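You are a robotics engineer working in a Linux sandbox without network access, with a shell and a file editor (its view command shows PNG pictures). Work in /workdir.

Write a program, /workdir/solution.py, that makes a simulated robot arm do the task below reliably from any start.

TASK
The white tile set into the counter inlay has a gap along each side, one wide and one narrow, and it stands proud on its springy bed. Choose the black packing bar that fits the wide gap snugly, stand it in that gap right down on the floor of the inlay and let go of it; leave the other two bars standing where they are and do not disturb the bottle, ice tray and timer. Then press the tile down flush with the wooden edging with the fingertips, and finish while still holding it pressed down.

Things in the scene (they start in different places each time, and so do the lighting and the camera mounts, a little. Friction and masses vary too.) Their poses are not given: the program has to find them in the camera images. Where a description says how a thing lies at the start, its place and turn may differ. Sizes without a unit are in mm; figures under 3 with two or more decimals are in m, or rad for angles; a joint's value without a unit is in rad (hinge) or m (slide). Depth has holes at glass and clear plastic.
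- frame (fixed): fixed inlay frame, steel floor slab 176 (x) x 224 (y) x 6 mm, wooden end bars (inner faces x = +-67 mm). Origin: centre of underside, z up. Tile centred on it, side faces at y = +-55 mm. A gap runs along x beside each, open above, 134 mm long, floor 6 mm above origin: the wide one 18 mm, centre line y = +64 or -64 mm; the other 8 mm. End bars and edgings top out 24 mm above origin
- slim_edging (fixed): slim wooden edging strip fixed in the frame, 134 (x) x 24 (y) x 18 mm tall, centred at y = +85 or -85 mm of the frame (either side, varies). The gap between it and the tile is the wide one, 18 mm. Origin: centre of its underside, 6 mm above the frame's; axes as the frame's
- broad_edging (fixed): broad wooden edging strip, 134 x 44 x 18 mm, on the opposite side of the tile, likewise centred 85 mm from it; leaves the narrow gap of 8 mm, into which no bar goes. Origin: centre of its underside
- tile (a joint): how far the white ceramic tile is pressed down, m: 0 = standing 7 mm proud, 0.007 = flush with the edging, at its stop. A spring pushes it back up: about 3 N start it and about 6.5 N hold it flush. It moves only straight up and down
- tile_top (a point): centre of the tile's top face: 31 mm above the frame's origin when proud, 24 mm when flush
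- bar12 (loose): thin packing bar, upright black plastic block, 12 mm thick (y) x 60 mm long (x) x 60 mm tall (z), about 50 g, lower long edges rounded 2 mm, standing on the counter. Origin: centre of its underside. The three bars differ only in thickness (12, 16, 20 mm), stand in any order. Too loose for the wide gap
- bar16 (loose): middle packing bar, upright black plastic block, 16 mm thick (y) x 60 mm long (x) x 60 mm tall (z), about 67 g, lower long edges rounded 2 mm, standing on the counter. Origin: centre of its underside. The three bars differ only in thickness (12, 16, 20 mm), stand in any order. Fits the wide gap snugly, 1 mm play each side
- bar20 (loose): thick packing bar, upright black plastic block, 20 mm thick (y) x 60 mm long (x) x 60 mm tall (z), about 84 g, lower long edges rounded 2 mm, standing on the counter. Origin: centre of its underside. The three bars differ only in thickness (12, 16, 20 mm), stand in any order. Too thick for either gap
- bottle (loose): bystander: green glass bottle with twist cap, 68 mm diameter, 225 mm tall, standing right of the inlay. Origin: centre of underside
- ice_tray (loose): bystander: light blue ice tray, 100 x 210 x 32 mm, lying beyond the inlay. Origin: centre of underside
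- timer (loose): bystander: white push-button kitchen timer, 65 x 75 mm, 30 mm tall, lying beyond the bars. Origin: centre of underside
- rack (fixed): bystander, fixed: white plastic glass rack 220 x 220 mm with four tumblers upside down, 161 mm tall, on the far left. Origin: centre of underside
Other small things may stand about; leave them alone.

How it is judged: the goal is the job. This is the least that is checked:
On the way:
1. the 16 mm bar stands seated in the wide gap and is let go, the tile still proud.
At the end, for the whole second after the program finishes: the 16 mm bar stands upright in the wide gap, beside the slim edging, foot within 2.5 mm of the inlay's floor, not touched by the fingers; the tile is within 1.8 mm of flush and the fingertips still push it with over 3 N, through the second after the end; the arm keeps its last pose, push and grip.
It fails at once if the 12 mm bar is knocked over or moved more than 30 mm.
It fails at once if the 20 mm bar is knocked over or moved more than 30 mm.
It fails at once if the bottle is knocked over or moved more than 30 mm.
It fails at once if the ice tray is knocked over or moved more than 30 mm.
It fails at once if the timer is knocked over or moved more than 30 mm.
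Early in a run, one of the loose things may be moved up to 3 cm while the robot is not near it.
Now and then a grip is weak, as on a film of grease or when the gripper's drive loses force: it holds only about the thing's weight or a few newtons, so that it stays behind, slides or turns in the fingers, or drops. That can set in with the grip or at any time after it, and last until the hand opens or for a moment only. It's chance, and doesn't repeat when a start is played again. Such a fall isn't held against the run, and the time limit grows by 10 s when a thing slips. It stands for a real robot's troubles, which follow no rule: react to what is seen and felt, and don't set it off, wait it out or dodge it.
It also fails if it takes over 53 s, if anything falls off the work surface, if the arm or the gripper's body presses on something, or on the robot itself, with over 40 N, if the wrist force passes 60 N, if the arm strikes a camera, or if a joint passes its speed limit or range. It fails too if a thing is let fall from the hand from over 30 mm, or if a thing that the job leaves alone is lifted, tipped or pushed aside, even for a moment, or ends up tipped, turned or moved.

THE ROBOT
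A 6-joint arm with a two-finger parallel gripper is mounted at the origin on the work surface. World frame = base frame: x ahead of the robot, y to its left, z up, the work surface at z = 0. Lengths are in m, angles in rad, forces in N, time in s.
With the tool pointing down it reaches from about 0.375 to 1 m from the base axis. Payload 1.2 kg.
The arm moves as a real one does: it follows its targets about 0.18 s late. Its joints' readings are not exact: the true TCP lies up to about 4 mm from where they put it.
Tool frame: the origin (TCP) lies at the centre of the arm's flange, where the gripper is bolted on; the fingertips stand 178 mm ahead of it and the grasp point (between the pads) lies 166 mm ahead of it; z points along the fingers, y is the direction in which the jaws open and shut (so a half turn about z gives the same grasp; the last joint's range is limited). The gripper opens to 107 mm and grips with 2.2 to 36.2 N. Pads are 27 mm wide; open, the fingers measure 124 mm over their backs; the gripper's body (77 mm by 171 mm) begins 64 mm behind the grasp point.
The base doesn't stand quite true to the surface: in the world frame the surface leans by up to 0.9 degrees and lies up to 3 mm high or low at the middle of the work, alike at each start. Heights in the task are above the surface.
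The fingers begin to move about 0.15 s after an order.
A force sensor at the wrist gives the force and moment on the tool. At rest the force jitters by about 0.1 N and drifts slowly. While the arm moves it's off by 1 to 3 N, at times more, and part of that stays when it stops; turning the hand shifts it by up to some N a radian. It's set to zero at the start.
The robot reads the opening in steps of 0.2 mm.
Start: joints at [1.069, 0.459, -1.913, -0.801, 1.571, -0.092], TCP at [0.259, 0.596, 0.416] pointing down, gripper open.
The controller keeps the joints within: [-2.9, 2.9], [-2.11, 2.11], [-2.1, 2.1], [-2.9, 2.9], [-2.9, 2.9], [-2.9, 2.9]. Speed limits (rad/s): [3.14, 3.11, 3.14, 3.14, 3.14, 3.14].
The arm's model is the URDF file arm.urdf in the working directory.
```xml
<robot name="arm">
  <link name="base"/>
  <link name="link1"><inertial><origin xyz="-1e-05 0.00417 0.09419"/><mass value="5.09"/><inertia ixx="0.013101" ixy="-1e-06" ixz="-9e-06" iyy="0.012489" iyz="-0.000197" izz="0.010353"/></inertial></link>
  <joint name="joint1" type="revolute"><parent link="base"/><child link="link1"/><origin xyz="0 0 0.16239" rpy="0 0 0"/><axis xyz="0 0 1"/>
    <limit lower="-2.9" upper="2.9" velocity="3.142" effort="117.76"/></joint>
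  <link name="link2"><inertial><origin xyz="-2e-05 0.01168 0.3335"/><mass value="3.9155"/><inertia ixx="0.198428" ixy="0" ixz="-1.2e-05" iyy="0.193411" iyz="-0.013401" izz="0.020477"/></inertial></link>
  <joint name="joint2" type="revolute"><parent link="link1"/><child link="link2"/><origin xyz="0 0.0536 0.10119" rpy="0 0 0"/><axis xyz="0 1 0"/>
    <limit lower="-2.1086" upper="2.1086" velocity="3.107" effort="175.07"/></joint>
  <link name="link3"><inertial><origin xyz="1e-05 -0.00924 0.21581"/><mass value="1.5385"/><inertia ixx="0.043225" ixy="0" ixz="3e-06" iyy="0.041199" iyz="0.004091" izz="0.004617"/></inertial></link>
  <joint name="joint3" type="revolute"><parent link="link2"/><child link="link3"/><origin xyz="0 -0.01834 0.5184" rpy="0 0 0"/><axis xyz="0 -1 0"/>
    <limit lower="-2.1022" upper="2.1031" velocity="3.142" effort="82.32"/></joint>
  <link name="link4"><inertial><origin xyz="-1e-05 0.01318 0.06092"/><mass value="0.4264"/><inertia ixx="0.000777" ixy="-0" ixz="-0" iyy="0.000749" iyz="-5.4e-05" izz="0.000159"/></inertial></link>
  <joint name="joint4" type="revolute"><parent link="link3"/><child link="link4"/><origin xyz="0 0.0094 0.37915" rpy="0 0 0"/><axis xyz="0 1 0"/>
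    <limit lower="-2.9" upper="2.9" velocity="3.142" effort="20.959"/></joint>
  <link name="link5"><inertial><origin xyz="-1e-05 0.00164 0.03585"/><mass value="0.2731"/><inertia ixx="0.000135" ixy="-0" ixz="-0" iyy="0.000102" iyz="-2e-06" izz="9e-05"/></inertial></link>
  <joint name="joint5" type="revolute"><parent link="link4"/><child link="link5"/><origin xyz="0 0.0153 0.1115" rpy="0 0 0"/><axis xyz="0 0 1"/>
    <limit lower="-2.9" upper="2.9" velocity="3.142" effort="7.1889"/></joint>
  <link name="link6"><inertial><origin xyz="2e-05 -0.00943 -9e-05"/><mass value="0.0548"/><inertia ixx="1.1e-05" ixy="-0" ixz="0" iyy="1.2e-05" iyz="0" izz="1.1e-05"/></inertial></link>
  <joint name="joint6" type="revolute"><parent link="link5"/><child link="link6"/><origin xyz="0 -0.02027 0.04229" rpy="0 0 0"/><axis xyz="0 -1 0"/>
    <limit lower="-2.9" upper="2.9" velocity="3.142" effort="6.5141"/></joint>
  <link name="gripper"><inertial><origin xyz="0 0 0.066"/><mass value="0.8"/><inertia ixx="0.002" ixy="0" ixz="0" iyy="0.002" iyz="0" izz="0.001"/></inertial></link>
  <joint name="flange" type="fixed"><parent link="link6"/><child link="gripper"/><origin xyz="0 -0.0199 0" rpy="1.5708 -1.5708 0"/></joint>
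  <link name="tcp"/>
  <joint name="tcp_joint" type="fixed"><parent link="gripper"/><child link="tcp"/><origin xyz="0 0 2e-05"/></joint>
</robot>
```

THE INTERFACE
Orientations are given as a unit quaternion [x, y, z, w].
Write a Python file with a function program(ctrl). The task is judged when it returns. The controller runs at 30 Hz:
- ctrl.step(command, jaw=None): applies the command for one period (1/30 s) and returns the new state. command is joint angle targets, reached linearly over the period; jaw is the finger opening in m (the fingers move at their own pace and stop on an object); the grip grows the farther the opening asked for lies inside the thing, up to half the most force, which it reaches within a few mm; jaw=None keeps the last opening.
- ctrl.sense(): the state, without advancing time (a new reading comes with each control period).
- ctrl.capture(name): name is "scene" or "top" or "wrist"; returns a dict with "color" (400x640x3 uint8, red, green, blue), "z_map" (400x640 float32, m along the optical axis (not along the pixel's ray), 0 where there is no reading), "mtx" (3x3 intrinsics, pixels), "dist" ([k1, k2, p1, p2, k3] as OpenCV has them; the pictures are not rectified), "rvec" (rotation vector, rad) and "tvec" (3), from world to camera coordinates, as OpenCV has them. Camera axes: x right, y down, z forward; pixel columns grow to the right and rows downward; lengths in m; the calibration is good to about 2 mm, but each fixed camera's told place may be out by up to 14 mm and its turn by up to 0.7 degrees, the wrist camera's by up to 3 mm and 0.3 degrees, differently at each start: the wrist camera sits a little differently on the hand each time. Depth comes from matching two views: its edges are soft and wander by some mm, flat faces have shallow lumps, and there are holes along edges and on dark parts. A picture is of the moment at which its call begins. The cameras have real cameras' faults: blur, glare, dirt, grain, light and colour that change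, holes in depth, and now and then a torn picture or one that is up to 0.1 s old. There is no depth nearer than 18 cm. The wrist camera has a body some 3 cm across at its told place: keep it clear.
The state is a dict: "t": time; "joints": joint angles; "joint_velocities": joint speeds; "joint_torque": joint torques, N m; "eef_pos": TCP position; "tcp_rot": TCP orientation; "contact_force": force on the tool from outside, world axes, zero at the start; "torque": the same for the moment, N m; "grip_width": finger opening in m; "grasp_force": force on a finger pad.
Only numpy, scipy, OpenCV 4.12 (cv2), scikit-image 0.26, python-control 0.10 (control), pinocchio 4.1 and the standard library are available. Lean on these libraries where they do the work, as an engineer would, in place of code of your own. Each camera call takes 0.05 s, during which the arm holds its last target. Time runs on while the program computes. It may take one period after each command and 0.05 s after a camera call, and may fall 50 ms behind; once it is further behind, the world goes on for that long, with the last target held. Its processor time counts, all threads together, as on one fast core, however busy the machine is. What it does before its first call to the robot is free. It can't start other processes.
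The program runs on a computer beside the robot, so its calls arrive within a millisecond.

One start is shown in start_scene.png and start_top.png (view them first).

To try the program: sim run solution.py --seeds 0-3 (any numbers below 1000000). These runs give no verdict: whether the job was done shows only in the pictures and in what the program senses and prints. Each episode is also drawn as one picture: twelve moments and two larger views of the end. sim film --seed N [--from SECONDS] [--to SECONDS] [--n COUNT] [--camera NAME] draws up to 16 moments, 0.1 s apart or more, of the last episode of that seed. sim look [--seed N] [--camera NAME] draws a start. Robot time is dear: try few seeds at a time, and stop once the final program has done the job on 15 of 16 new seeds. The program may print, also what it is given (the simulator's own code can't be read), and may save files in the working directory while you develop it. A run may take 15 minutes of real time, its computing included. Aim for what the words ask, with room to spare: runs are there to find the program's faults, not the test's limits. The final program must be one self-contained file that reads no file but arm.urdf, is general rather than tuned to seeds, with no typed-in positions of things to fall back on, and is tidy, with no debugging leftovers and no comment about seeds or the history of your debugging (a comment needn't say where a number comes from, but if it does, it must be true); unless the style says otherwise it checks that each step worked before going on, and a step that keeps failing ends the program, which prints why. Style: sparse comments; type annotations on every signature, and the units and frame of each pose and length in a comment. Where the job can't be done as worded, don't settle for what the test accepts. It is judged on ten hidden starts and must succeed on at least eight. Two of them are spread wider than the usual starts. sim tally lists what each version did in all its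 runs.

View /workdir/start_scene.png

View /workdir/start_top.png

```bash
cd /workdir; ls -la; sim --help; sim run --help; sim look --help; sim film --help; nproc; cat arm.urdf | head -5
```

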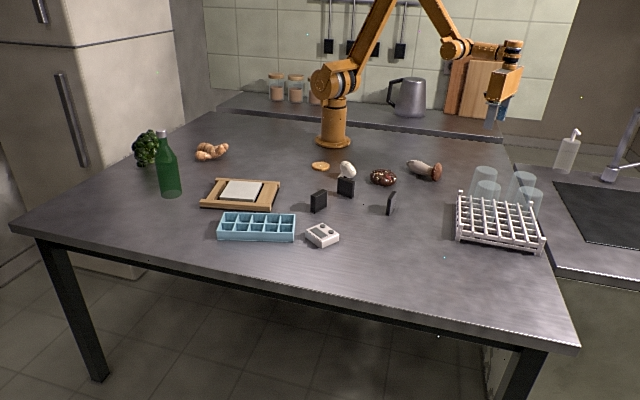

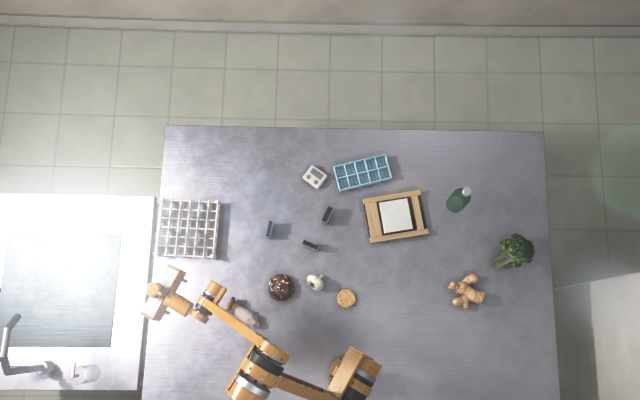

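```text
total 636
drwxr-xr-x  3 agent agent   4096 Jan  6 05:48 .
drwxr-xr-x 23 root  root    4096 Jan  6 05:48 ..
-rw-r--r--  1 agent agent   3036 Jan  1  1970 arm.urdf
drwxr-xr-x  2 agent agent   4096 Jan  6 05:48 pics
-rw-r--r--  1 agent agent 378542 Jan  1  1970 start_scene.png
-rw-r--r--  1 agent agent 252583 Jan  1  1970 start_top.png
usage: sim [-h] {run,look,film,tally} ...

positional arguments:
  {run,look,film,tally}

options:
  -h, --help            show this help message and exit
usage: sim run [-h] [--seeds SEEDS] [--film] program

positional arguments:
  program

options:
  -h, --help     show this help message and exit
  --seeds SEEDS
  --film
usage: sim look [-h] [--seed SEED] [--camera CAMERA]

options:
  -h, --help       show this help message and exit
  --seed SEED
  --camera CAMERA
usage: sim film [-h] [--seed SEED] [--from START] [--to STOP] [--n N]
                [--camera CAMERA]

options:
  -h, --help       show this help message and exit
  --seed SEED
  --from START
  --to STOP
  --n N
  --camera CAMERA
4
<robot name="arm">
  <link name="base"/>
  <link name="link1"><inertial><origin xyz="-1e-05 0.00417 0.09419"/><mass value="5.09"/><inertia ixx="0.013101" ixy="-1e-06" ixz="-9e-06" iyy="0.012489" iyz="-0.000197" izz="0.010353"/></inertial></link>
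  <joint name="joint1" type="revolute"><parent link="base"/><child link="link1"/><origin xyz="0 0 0.16239" rpy="0 0 0"/><axis xyz="0 0 1"/>
    <limit lower="-2.9" upper="2.9" velocity="3.142" effort="117.76"/></joint>
```

```bash
cd /workdir; for s in 1 2 3 4 5 6; do sim look --seed $s --camera top; done; sim look --seed 1 --camera wrist; ls pics; python3 -c "import matplotlib; print(matplotlib.__version__)"; python3 --version
```

```text
picture: /workdir/pics/look_1.png
picture: /workdir/pics/look_2.png
picture: /workdir/pics/look_3.png
picture: /workdir/pics/look_4.png
picture: /workdir/pics/look_5.png
picture: /workdir/pics/look_6.png
picture: /workdir/pics/look_7.png
look_1.png
look_2.png
look_3.png
look_4.png
look_5.png
look_6.png
look_7.png
3.11.2
Python 3.13.15
```

```bash
cd /workdir; python3 -c "
import cv2,numpy as np
I=[cv2.imread(f'pics/look_{i}.png') for i in range(1,7)]
print(I[0].shape)
cv2.imwrite('m.png',np.vstack([np.hstack(I[i:i+2]) for i in (0,2,4)]))"
```

View /workdir/m.png

View /workdir/pics/look_7.png

```text
(400, 640, 3)
```

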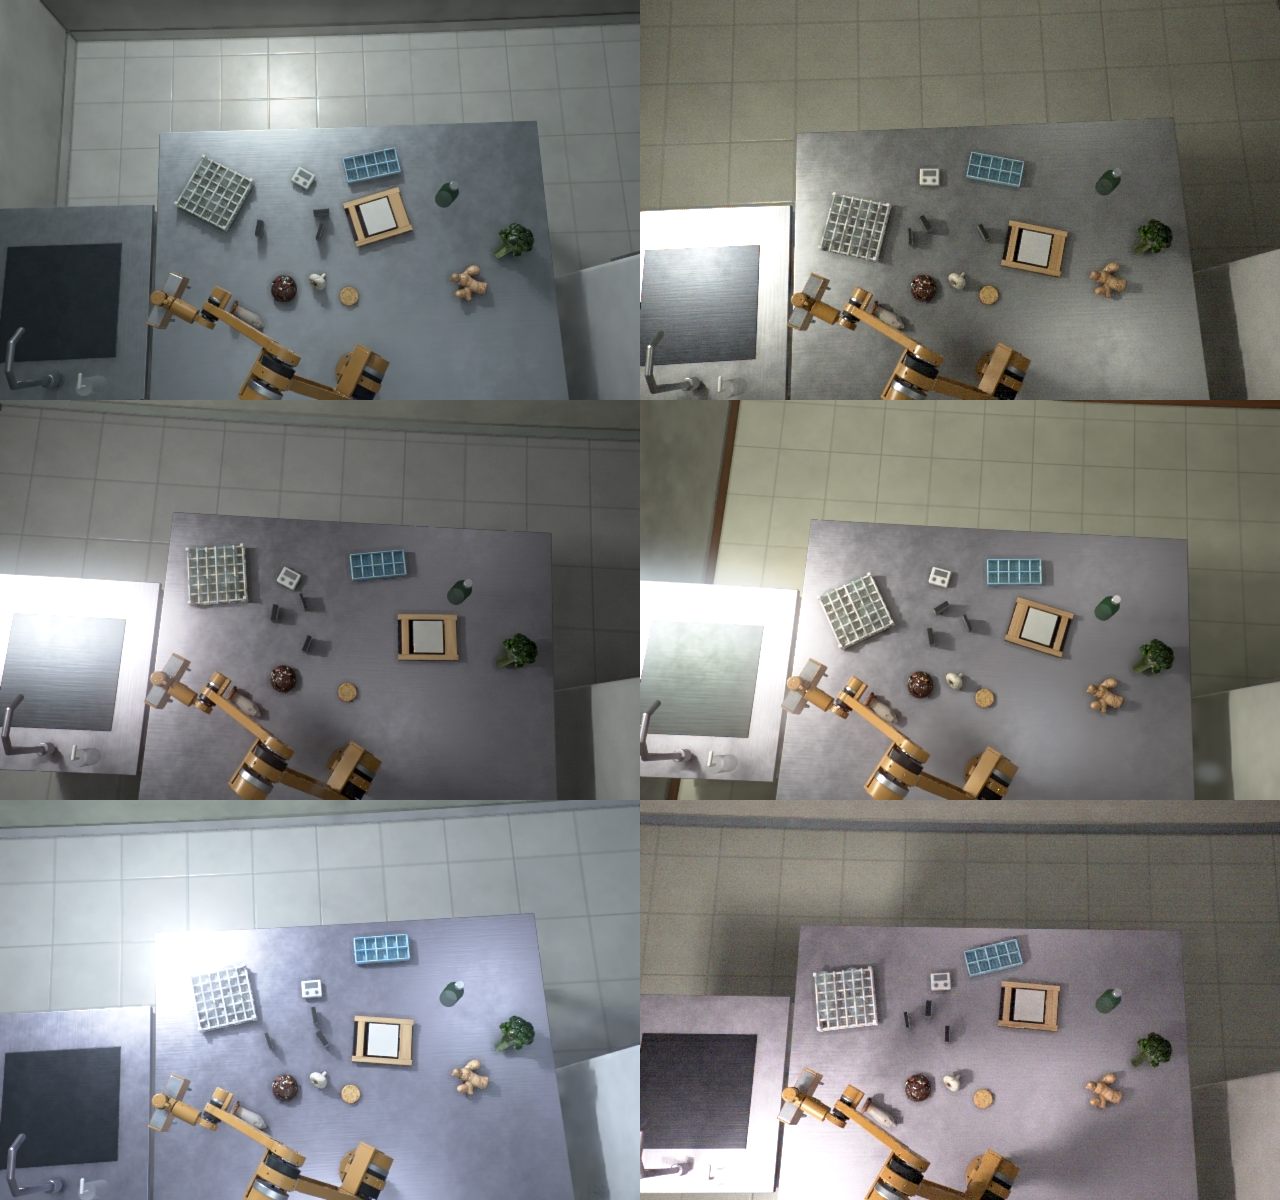

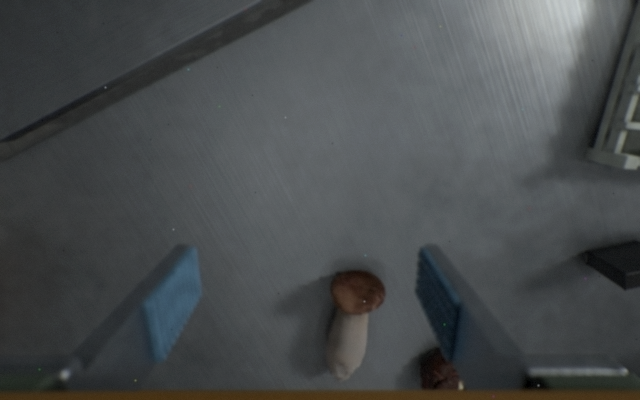

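```bash
cd /workdir; mkdir -p d; cat > p0.py <<'E'
import numpy as np, cv2, pickle, pinocchio as pin
from scipy.spatial.transform import Rotation as R
def program(ctrl):
    s=ctrl.sense(); print(s)
    out={'s':s}
    T=np.eye(4);T[:3,:3]=R.from_quat(s['tcp_rot']).as_matrix();T[:3,3]=s['eef_pos']
    np.set_printoptions(precision=4,suppress=True)
    print(T)
    for n in ['scene','top','wrist']:
        c=ctrl.capture(n); out[n]=c
        C=np.eye(4);C[:3,:3]=cv2.Rodrigues(np.array(c['rvec']))[0];C[:3,3]=np.ravel(c['tvec'])
        C=np.linalg.inv(C)
        print(n,c['mtx'],c['dist'],C,sep='\n')
    print(np.linalg.inv(T)@C)
    m=pin.buildModelFromUrdf('arm.urdf');d=m.createData();pin.framesForwardKinematics(m,d,np.array(s['joints']));print(d.oMf[m.getFrameId('tcp')])
    pickle.dump(out,open('d/p0.pkl','wb'))
E
sim run p0.py --seeds 1
```

```text
seed 1: ran (1.45 s)
  peaks (forces smoothed over 0.04 s; joint_speed as a share of its limit): {'wrist_N': 0.01, 'joint_speed': 0.0}
  printed:
    {'t': 0.0, 'joints': array([ 1.06860238,  0.45852106, -1.91328445, -0.80004182,  1.57080299,
           -0.09239815]), 'joint_velocities': array([ 0.00016552,  0.00013866, -0.00087036,  0.00069429,  0.00114539,
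            0.00046251]), 'joint_torque': array([-8.60376900e-02, -2.31347663e+01,  8.26074886e+00, -1.95921812e+00,
            4.46439904e-03,  5.14771533e-03]), 'eef_pos': array([0.25891887, 0.59605322, 0.41584271]), 'tcp_rot': array([ 8.36188290e-01,  5.48442258e-01, -4.28762898e-04,  2.23880092e-04]), 'contact_force': array([0., 0., 0.]), 'torque': array([0.00996001, 0.00663963, 0.00375304]), 'grasp_force': 0.0, 'grip_width': 0.10682000000000001}
    [[ 0.3984  0.9172 -0.0005  0.2589]
     [ 0.9172 -0.3984 -0.0008  0.5961]
     [-0.001  -0.0001 -1.      0.4158]
     [ 0.      0.      0.      1.    ]]
    scene
    [[393.66   0.   311.07]
     [  0.   392.64 201.75]
     [  0.     0.     1.  ]]
    [-0.0514  0.0538 -0.0002  0.0007 -0.0175]
    [[-0.2432  0.458  -0.855   1.6274]
     [ 0.9699  0.1217 -0.2108  0.338 ]
     [ 0.0075 -0.8806 -0.4738  0.5942]
     [ 0.      0.      0.      1.    ]]
    top
    [[600.5   0.  332.1]
     [  0.  600.5 203.9]
     [  0.    0.    1. ]]
    [0.0734 0.     0.     0.     0.    ]
    [[-0.0299 -0.9774  0.2092  0.1327]
     [-0.9995  0.0311  0.0028  0.0947]
     [-0.0093 -0.209  -0.9779  2.2753]
     [ 0.      0.      0.      1.    ]]
    wrist
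    [[360.3333   0.     320.3333]
     [  0.     360.1667 199.8333]
     [  0.       0.       1.    ]]
    [-0.028   0.0185  0.      0.      0.    ]
    [[ 0.9171 -0.3803 -0.1198  0.2965]
     [-0.3987 -0.8741 -0.2775  0.67  ]
     [ 0.0008  0.3022 -0.9532  0.3952]
     [ 0.      0.      0.      1.    ]]
    [[-0.0003 -0.9535 -0.3013  0.0828]
     [ 1.     -0.0005  0.0008  0.0051]
     [-0.0009 -0.3013  0.9535  0.0206]
     [ 0.      0.      0.      1.    ]]
      R =
        0.398425     0.917201 -0.000474851
          0.9172    -0.398425 -0.000843252
    -0.000962624 -9.95612e-05           -1
      p = 0.258919 0.596053 0.415843
1 run
```

```bash
cd /workdir; cat > p1.py <<'E'
import numpy as np, cv2, pickle, pinocchio as pin, time
from scipy.spatial.transform import Rotation as R
m=pin.buildModelFromUrdf('arm.urdf');d=m.createData();F=m.getFrameId('tcp')
def ik(p,Rm,q):
    q=q.copy();G=pin.SE3(Rm,np.array(p))
    for i in range(60):
        pin.framesForwardKinematics(m,d,q);e=pin.log6(d.oMf[F].actInv(G)).vector
        if np.linalg.norm(e)<1e-6:break
        J=pin.computeFrameJacobian(m,d,q,F);dq=np.linalg.solve(J.T@J+1e-6*np.eye(6),J.T@e);q+=dq*min(1,.3/abs(dq).max())
    return q
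def down(y,t=0): return R.from_euler('z',y).as_matrix()@np.diag([1,-1,-1.])@R.from_euler('y',t).as_matrix()
def program(ctrl):
    out={'caps':[],'log':[]}
    def cap(n,tag):
        s=ctrl.sense();c=ctrl.capture(n);c['s']=s;c['tag']=tag;out['caps'].append(c)
    cap('top','top');cap('scene','scene')
    q=np.array(ctrl.sense()['joints'])
    def go(p,Rm,T,jaw=None):
        nonlocal q
        q1=ik(p,Rm,q);n=int(T*30)
        for i in range(1,n+15):
            u=min(1,i/n);u=u**3*(10-15*u+6*u*u);c=q+(q1-q)*u;s=ctrl.step(c,jaw);out['log'].append((c,s))
        q=q1
    go([.50,.08,.56],down(0),1.6);cap('wrist','high');cap('top','top2')
    go([.56,.22,.36],down(0),1.1);cap('wrist','bars');cap('wrist','bars')
    go([.58,-.10,.33],down(0),1.2,0.04);cap('wrist','frame');cap('wrist','frame')
    go([.58,-.10,.33],down(0),.6,0.0);cap('wrist','shut')
    pickle.dump(out,open(f'd/p1_{time.time():.0f}.pkl','wb'))
E
sim run p1.py --seeds 1-5; ls d
```

```text
seed 1: ran (8.12 s)
  peaks (forces smoothed over 0.04 s; joint_speed as a share of its limit): {'wrist_N': 1.18, 'joint_speed': 0.37}
seed 2: ran (8.12 s)
  peaks (forces smoothed over 0.04 s; joint_speed as a share of its limit): {'wrist_N': 1.18, 'joint_speed': 0.37}
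seed 3: ran (8.12 s)
  peaks (forces smoothed over 0.04 s; joint_speed as a share of its limit): {'wrist_N': 1.18, 'joint_speed': 0.37}
seed 4: ran (8.12 s)
  peaks (forces smoothed over 0.04 s; joint_speed as a share of its limit): {'wrist_N': 1.18, 'joint_speed': 0.37}
seed 5: ran (8.12 s)
  peaks (forces smoothed over 0.04 s; joint_speed as a share of its limit): {'wrist_N': 1.18, 'joint_speed': 0.37}
seed 1 drawn, picture: /workdir/pics/film_6_1.png
seed 2 drawn, picture: /workdir/pics/film_6_2.png
seed 3 drawn, picture: /workdir/pics/film_6_3.png
seed 4 drawn, picture: /workdir/pics/film_6_4.png
seed 5 drawn, picture: /workdir/pics/film_6_5.png
5 run
p0.pkl
p1_1799214654.pkl
p1_1799214667.pkl
```

```bash
cd /workdir; cat > v.py <<'E'
import numpy as np, cv2, pickle,glob,sys
import matplotlib.cm as cm
def pose(c):
    Rm=cv2.Rodrigues(np.array(c['rvec'],float))[0];return Rm.T,-Rm.T@np.ravel(c['tvec'])
def cloud(c):
    u,v=np.meshgrid(np.arange(640),np.arange(400));r=cv2.undistortPoints(np.stack([u,v],-1).reshape(-1,1,2).astype(np.float32),np.array(c['mtx']),np.array(c['dist'])).reshape(400,640,2)
    P=np.dstack([r,np.ones((400,640))])*c['z_map'][...,None];Rm,t=pose(c);P=P@Rm.T+t;P[c['z_map']==0]=np.nan;return P
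def show(c,lo=-.01,hi=.08):
    h=cloud(c)[...,2];im=(cm.turbo(np.clip((h-lo)/(hi-lo),0,1))[...,2::-1]*255).astype(np.uint8);im[np.isnan(h)]=0
    return np.hstack([c['color'][...,::-1],im])
if __name__=='__main__':
  for k,f in enumerate(sorted(glob.glob('d/p1_*'))):
    o=pickle.load(open(f,'rb'));C=o['caps']
    cv2.imwrite(f'a{k}.png',np.vstack([show(C[i]) for i in (0,1,2)]))
    cv2.imwrite(f'b{k}.png',np.vstack([show(C[i]) for i in (4,6,8)]))
E
python3 v.py
```

View /workdir/a0.png

View /workdir/b0.png

View /workdir/b1.png

View /workdir/pics/film_6_1.png

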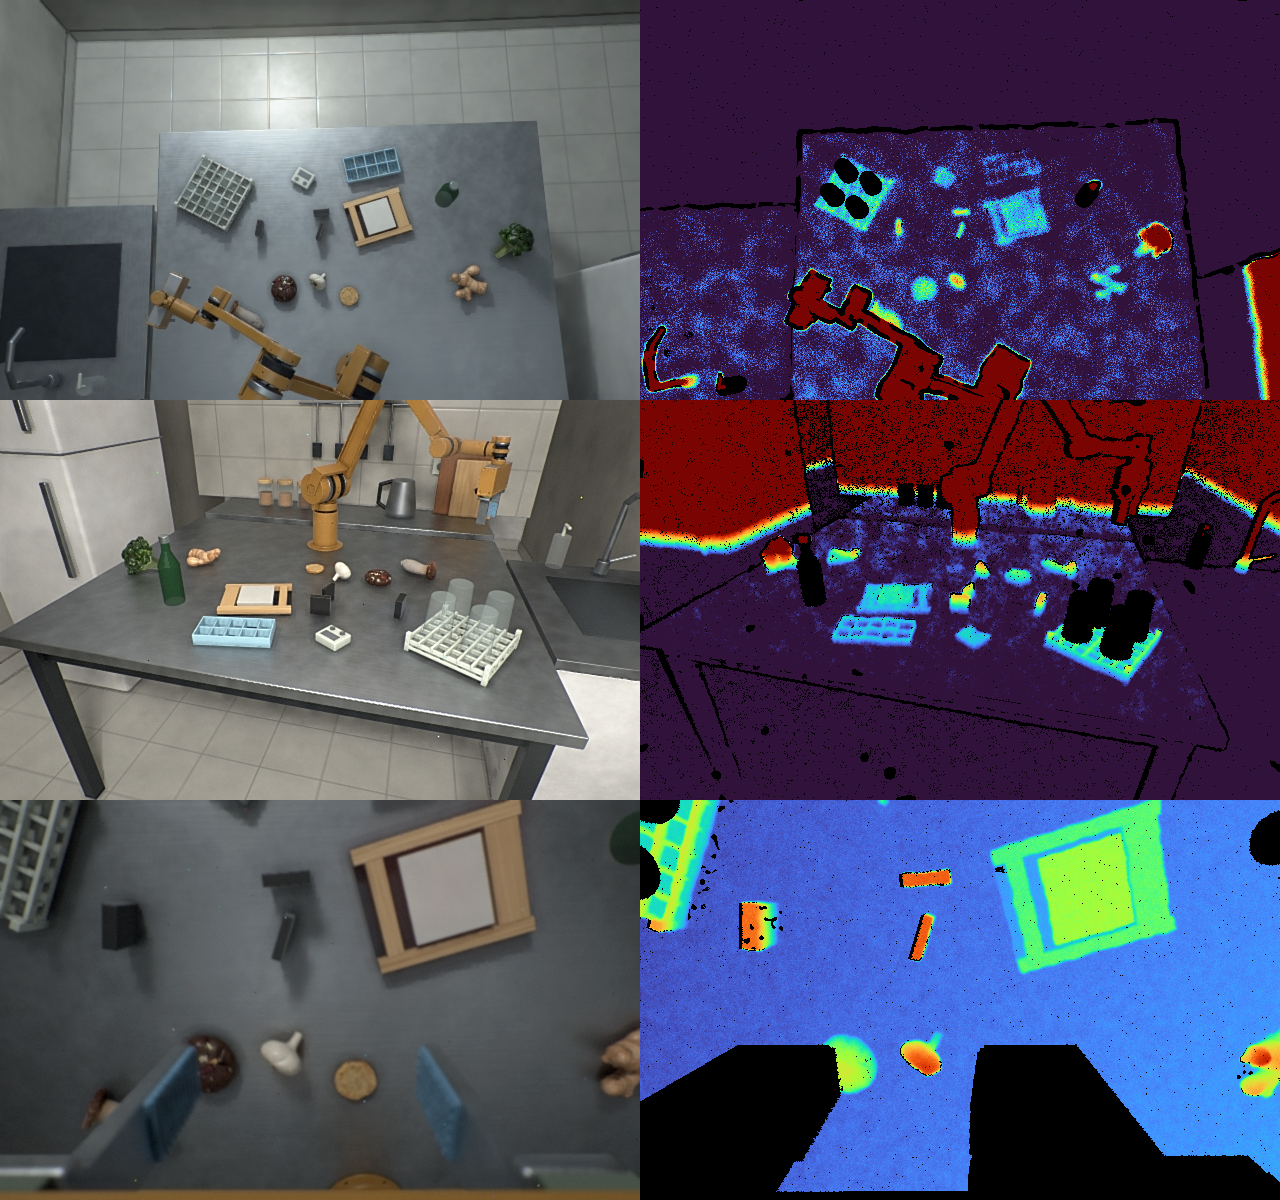

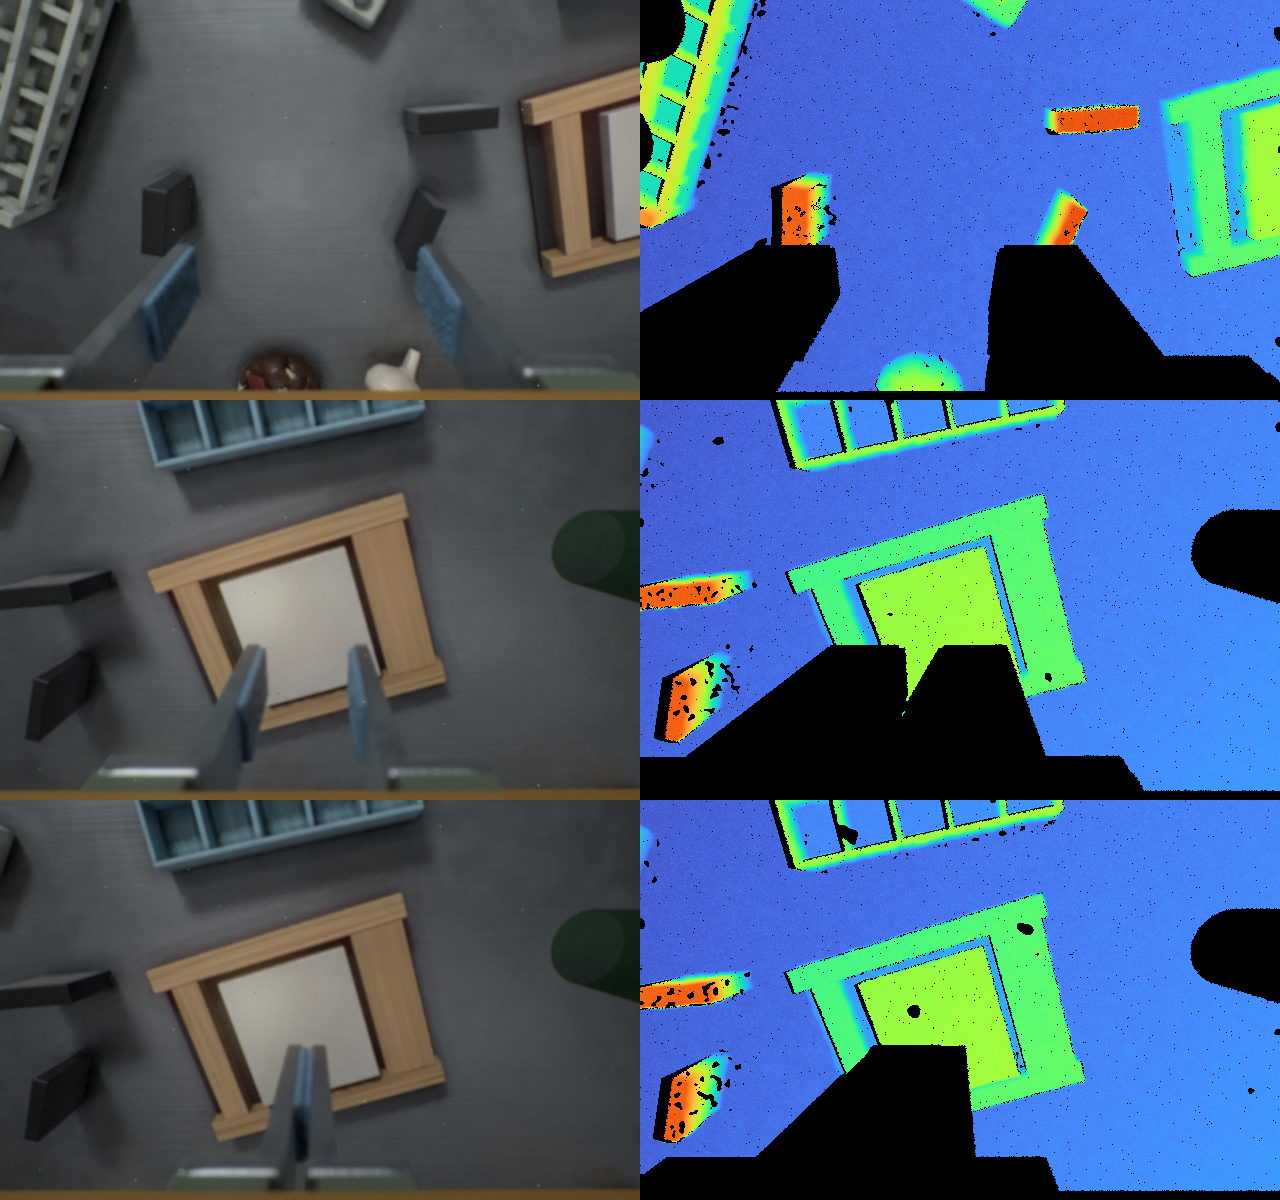

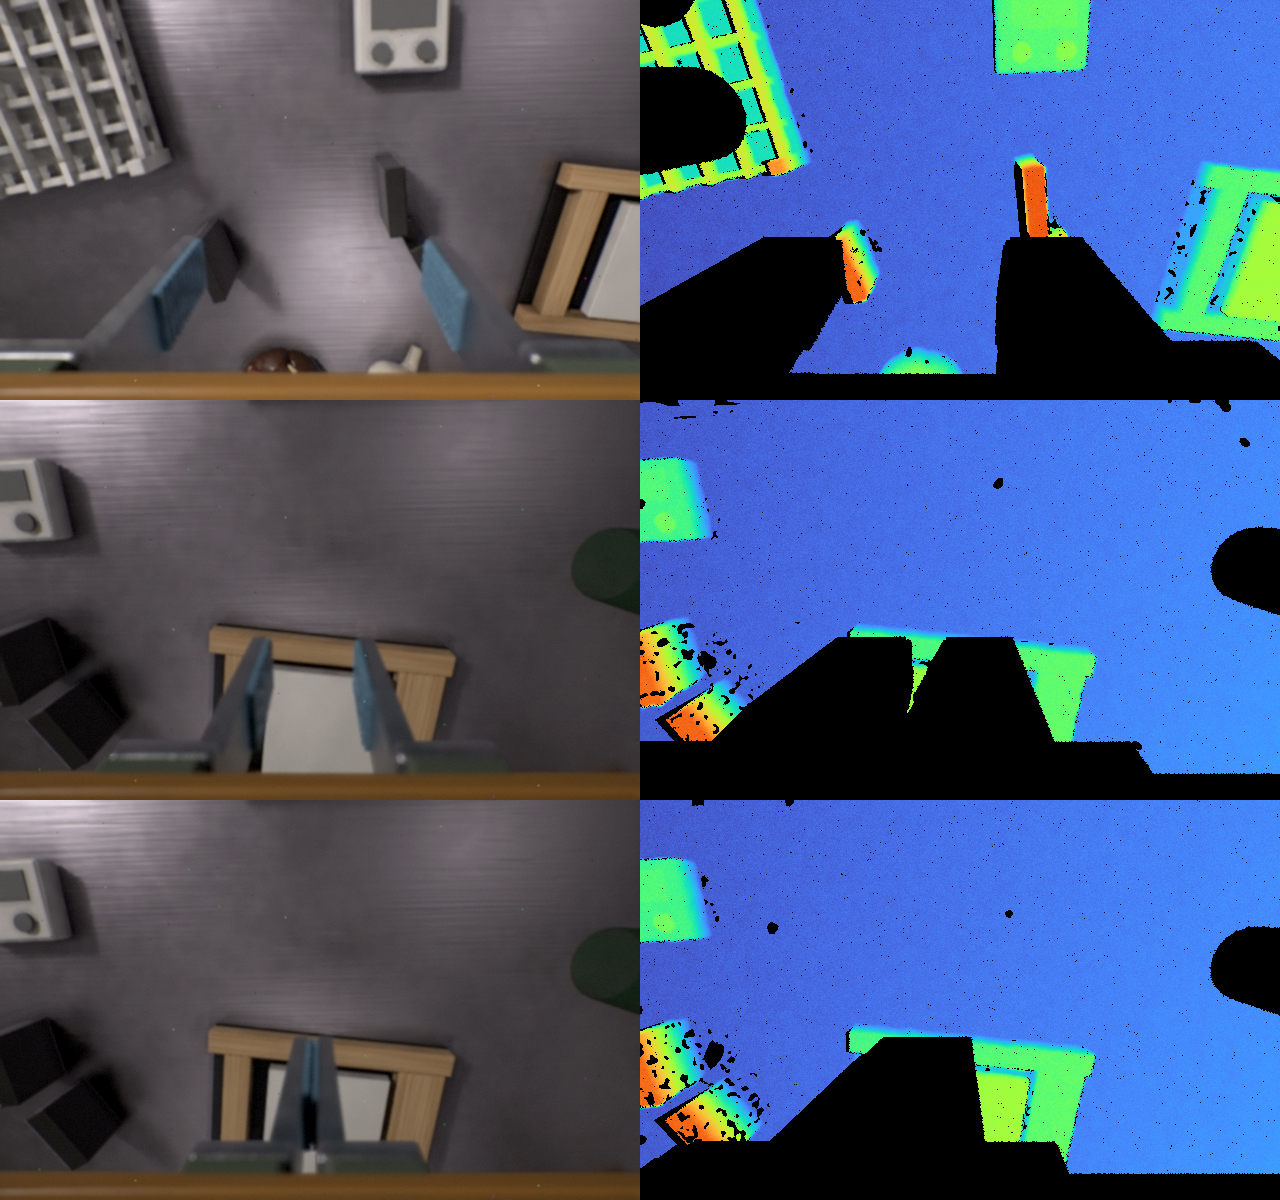

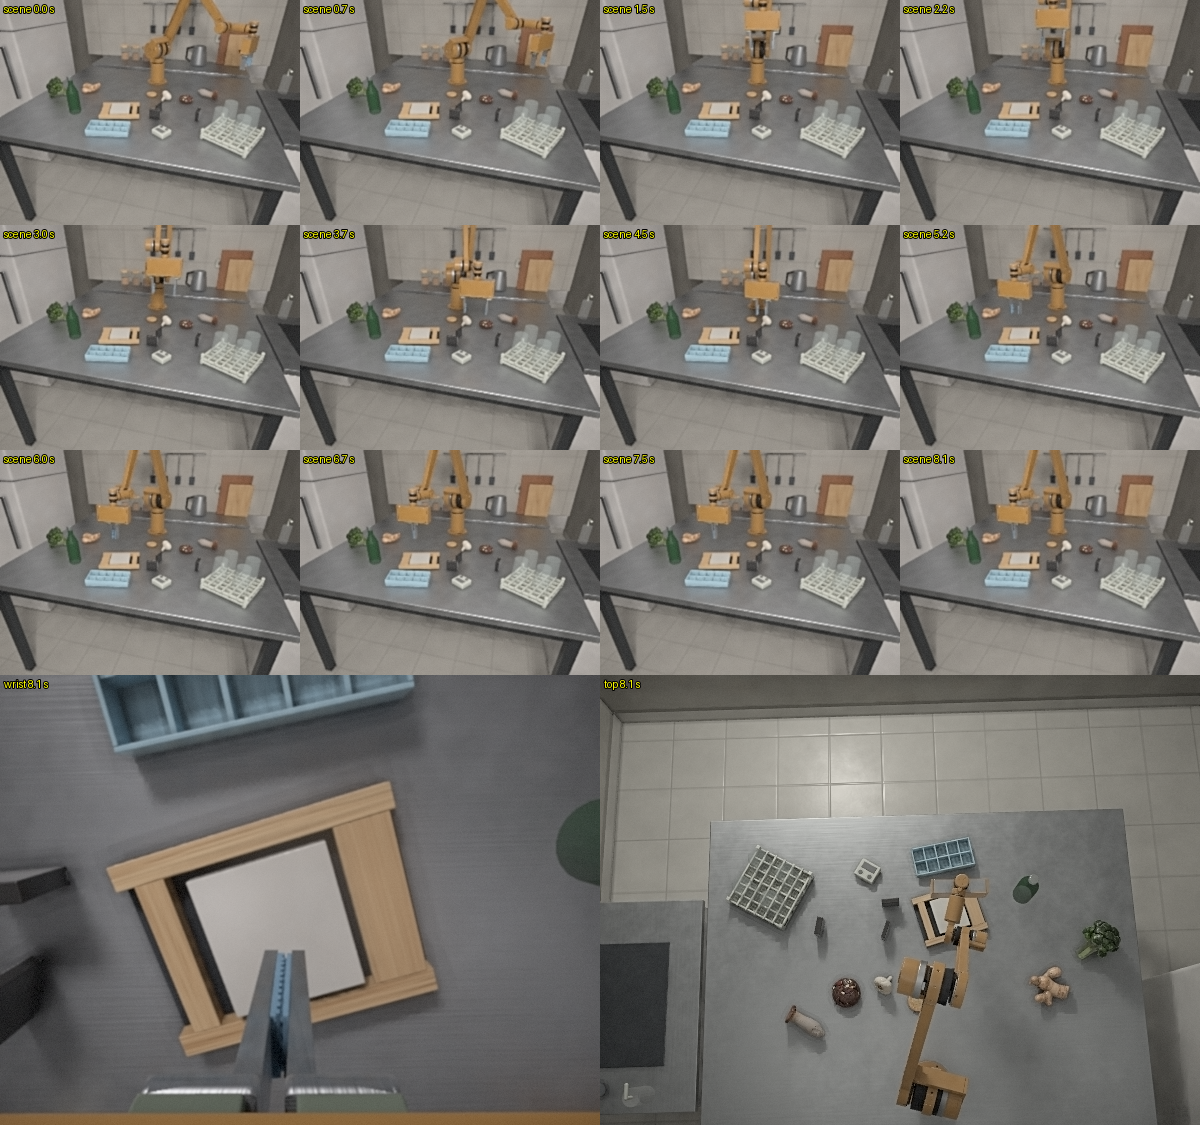

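```bash
cd /workdir; cat > an.py <<'E'
from v import *
import matplotlib; matplotlib.use('Agg'); import matplotlib.pyplot as plt
from scipy.spatial.transform import Rotation as R
np.set_printoptions(precision=4,suppress=True,linewidth=150)
fig,ax=plt.subplots(3,2,figsize=(16,11))
for k,f in enumerate(sorted(glob.glob('d/p1_*'))):
    o=pickle.load(open(f,'rb'))
    for c in o['caps']:
        if c['tag'] in('top','top2','scene'):continue
        Rm,t=pose(c);s=c['s'];Rt=R.from_quat(s['tcp_rot']).as_matrix()
        P=cloud(c).reshape(-1,3);P=P[np.isfinite(P[:,2])];A=np.c_[P[:,:2]-[.58,.05],np.ones(len(P))];w=abs(P[:,2])<.015
        for tol in(.005,.003,.002,.002):
            co=np.linalg.lstsq(A[w],P[w,2],rcond=None)[0];w=abs(A@co-P[:,2])<tol
        h=P[:,2]-A@co
        print(c['tag'],Rt.T@(t-s['eef_pos']),R.from_matrix(Rt.T@Rm).as_rotvec(),co,h[w].std().round(5),np.median(h[(h>.028)&(h<.035)]).round(4),np.median(h[(h>.056)&(h<.065)]).round(4))
    t=np.array([s['t'] for c,s in o['log']]);c=np.array([c for c,s in o['log']]);q=np.array([s['joints'] for c,s in o['log']])
    ax[0,k].plot(t,c[:,0],t,q[:,0]);ax[1,k].plot(t,q-c);ax[1,k].set_ylim(-.004,.004);ax[2,k].plot(t,[s['contact_force'] for c,s in o['log']]);ax[2,k].plot(t,[s['grip_width']*10 for c,s in o['log']],'k')
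plt.tight_layout();plt.savefig('m.png',dpi=80)
E
python3 an.py
```

View /workdir/m.png

```text
high [0.0828 0.0051 0.0206] [-0.2409 -0.2396  1.5578] [-0.0041 -0.0089  0.0021] 0.00092 0.0311 0.0598
bars [0.0828 0.0051 0.0206] [-0.2409 -0.2396  1.5578] [-0.0034 -0.0079  0.003 ] 0.00074 0.0312 0.0599
bars [0.0828 0.0051 0.0206] [-0.2409 -0.2396  1.5578] [-0.0033 -0.0079  0.0031] 0.00074 0.0311 0.0598
frame [0.0828 0.0051 0.0206] [-0.2409 -0.2396  1.5578] [-0.0056 -0.0106  0.0017] 0.00073 0.031 0.0598
frame [0.0828 0.0051 0.0206] [-0.2409 -0.2396  1.5578] [-0.0057 -0.0106  0.0017] 0.00073 0.031 0.0598
shut [0.0828 0.0051 0.0206] [-0.2409 -0.2396  1.5578] [-0.0057 -0.0106  0.0017] 0.00073 0.031 0.0598
high [0.0828 0.0051 0.0206] [-0.2409 -0.2396  1.5578] [-0.0027 -0.0106  0.0025] 0.00092 0.0309 0.0597
bars [0.0828 0.0051 0.0206] [-0.2409 -0.2396  1.5578] [-0.0019 -0.0098  0.0028] 0.00075 0.0308 0.0597
bars [0.0828 0.0051 0.0206] [-0.2409 -0.2396  1.5578] [-0.0019 -0.0098  0.0028] 0.00075 0.0308 0.0596
frame [0.0828 0.0051 0.0206] [-0.2409 -0.2396  1.5578] [-0.0042 -0.0121  0.001 ] 0.00074 0.0303 0.0596
frame [0.0828 0.0051 0.0206] [-0.2409 -0.2396  1.5578] [-0.0041 -0.0122  0.001 ] 0.00074 0.0303 0.0596
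shut [0.0828 0.0051 0.0206] [-0.2409 -0.2396  1.5578] [-0.0042 -0.0122  0.001 ] 0.00073 0.0308 0.0594
```

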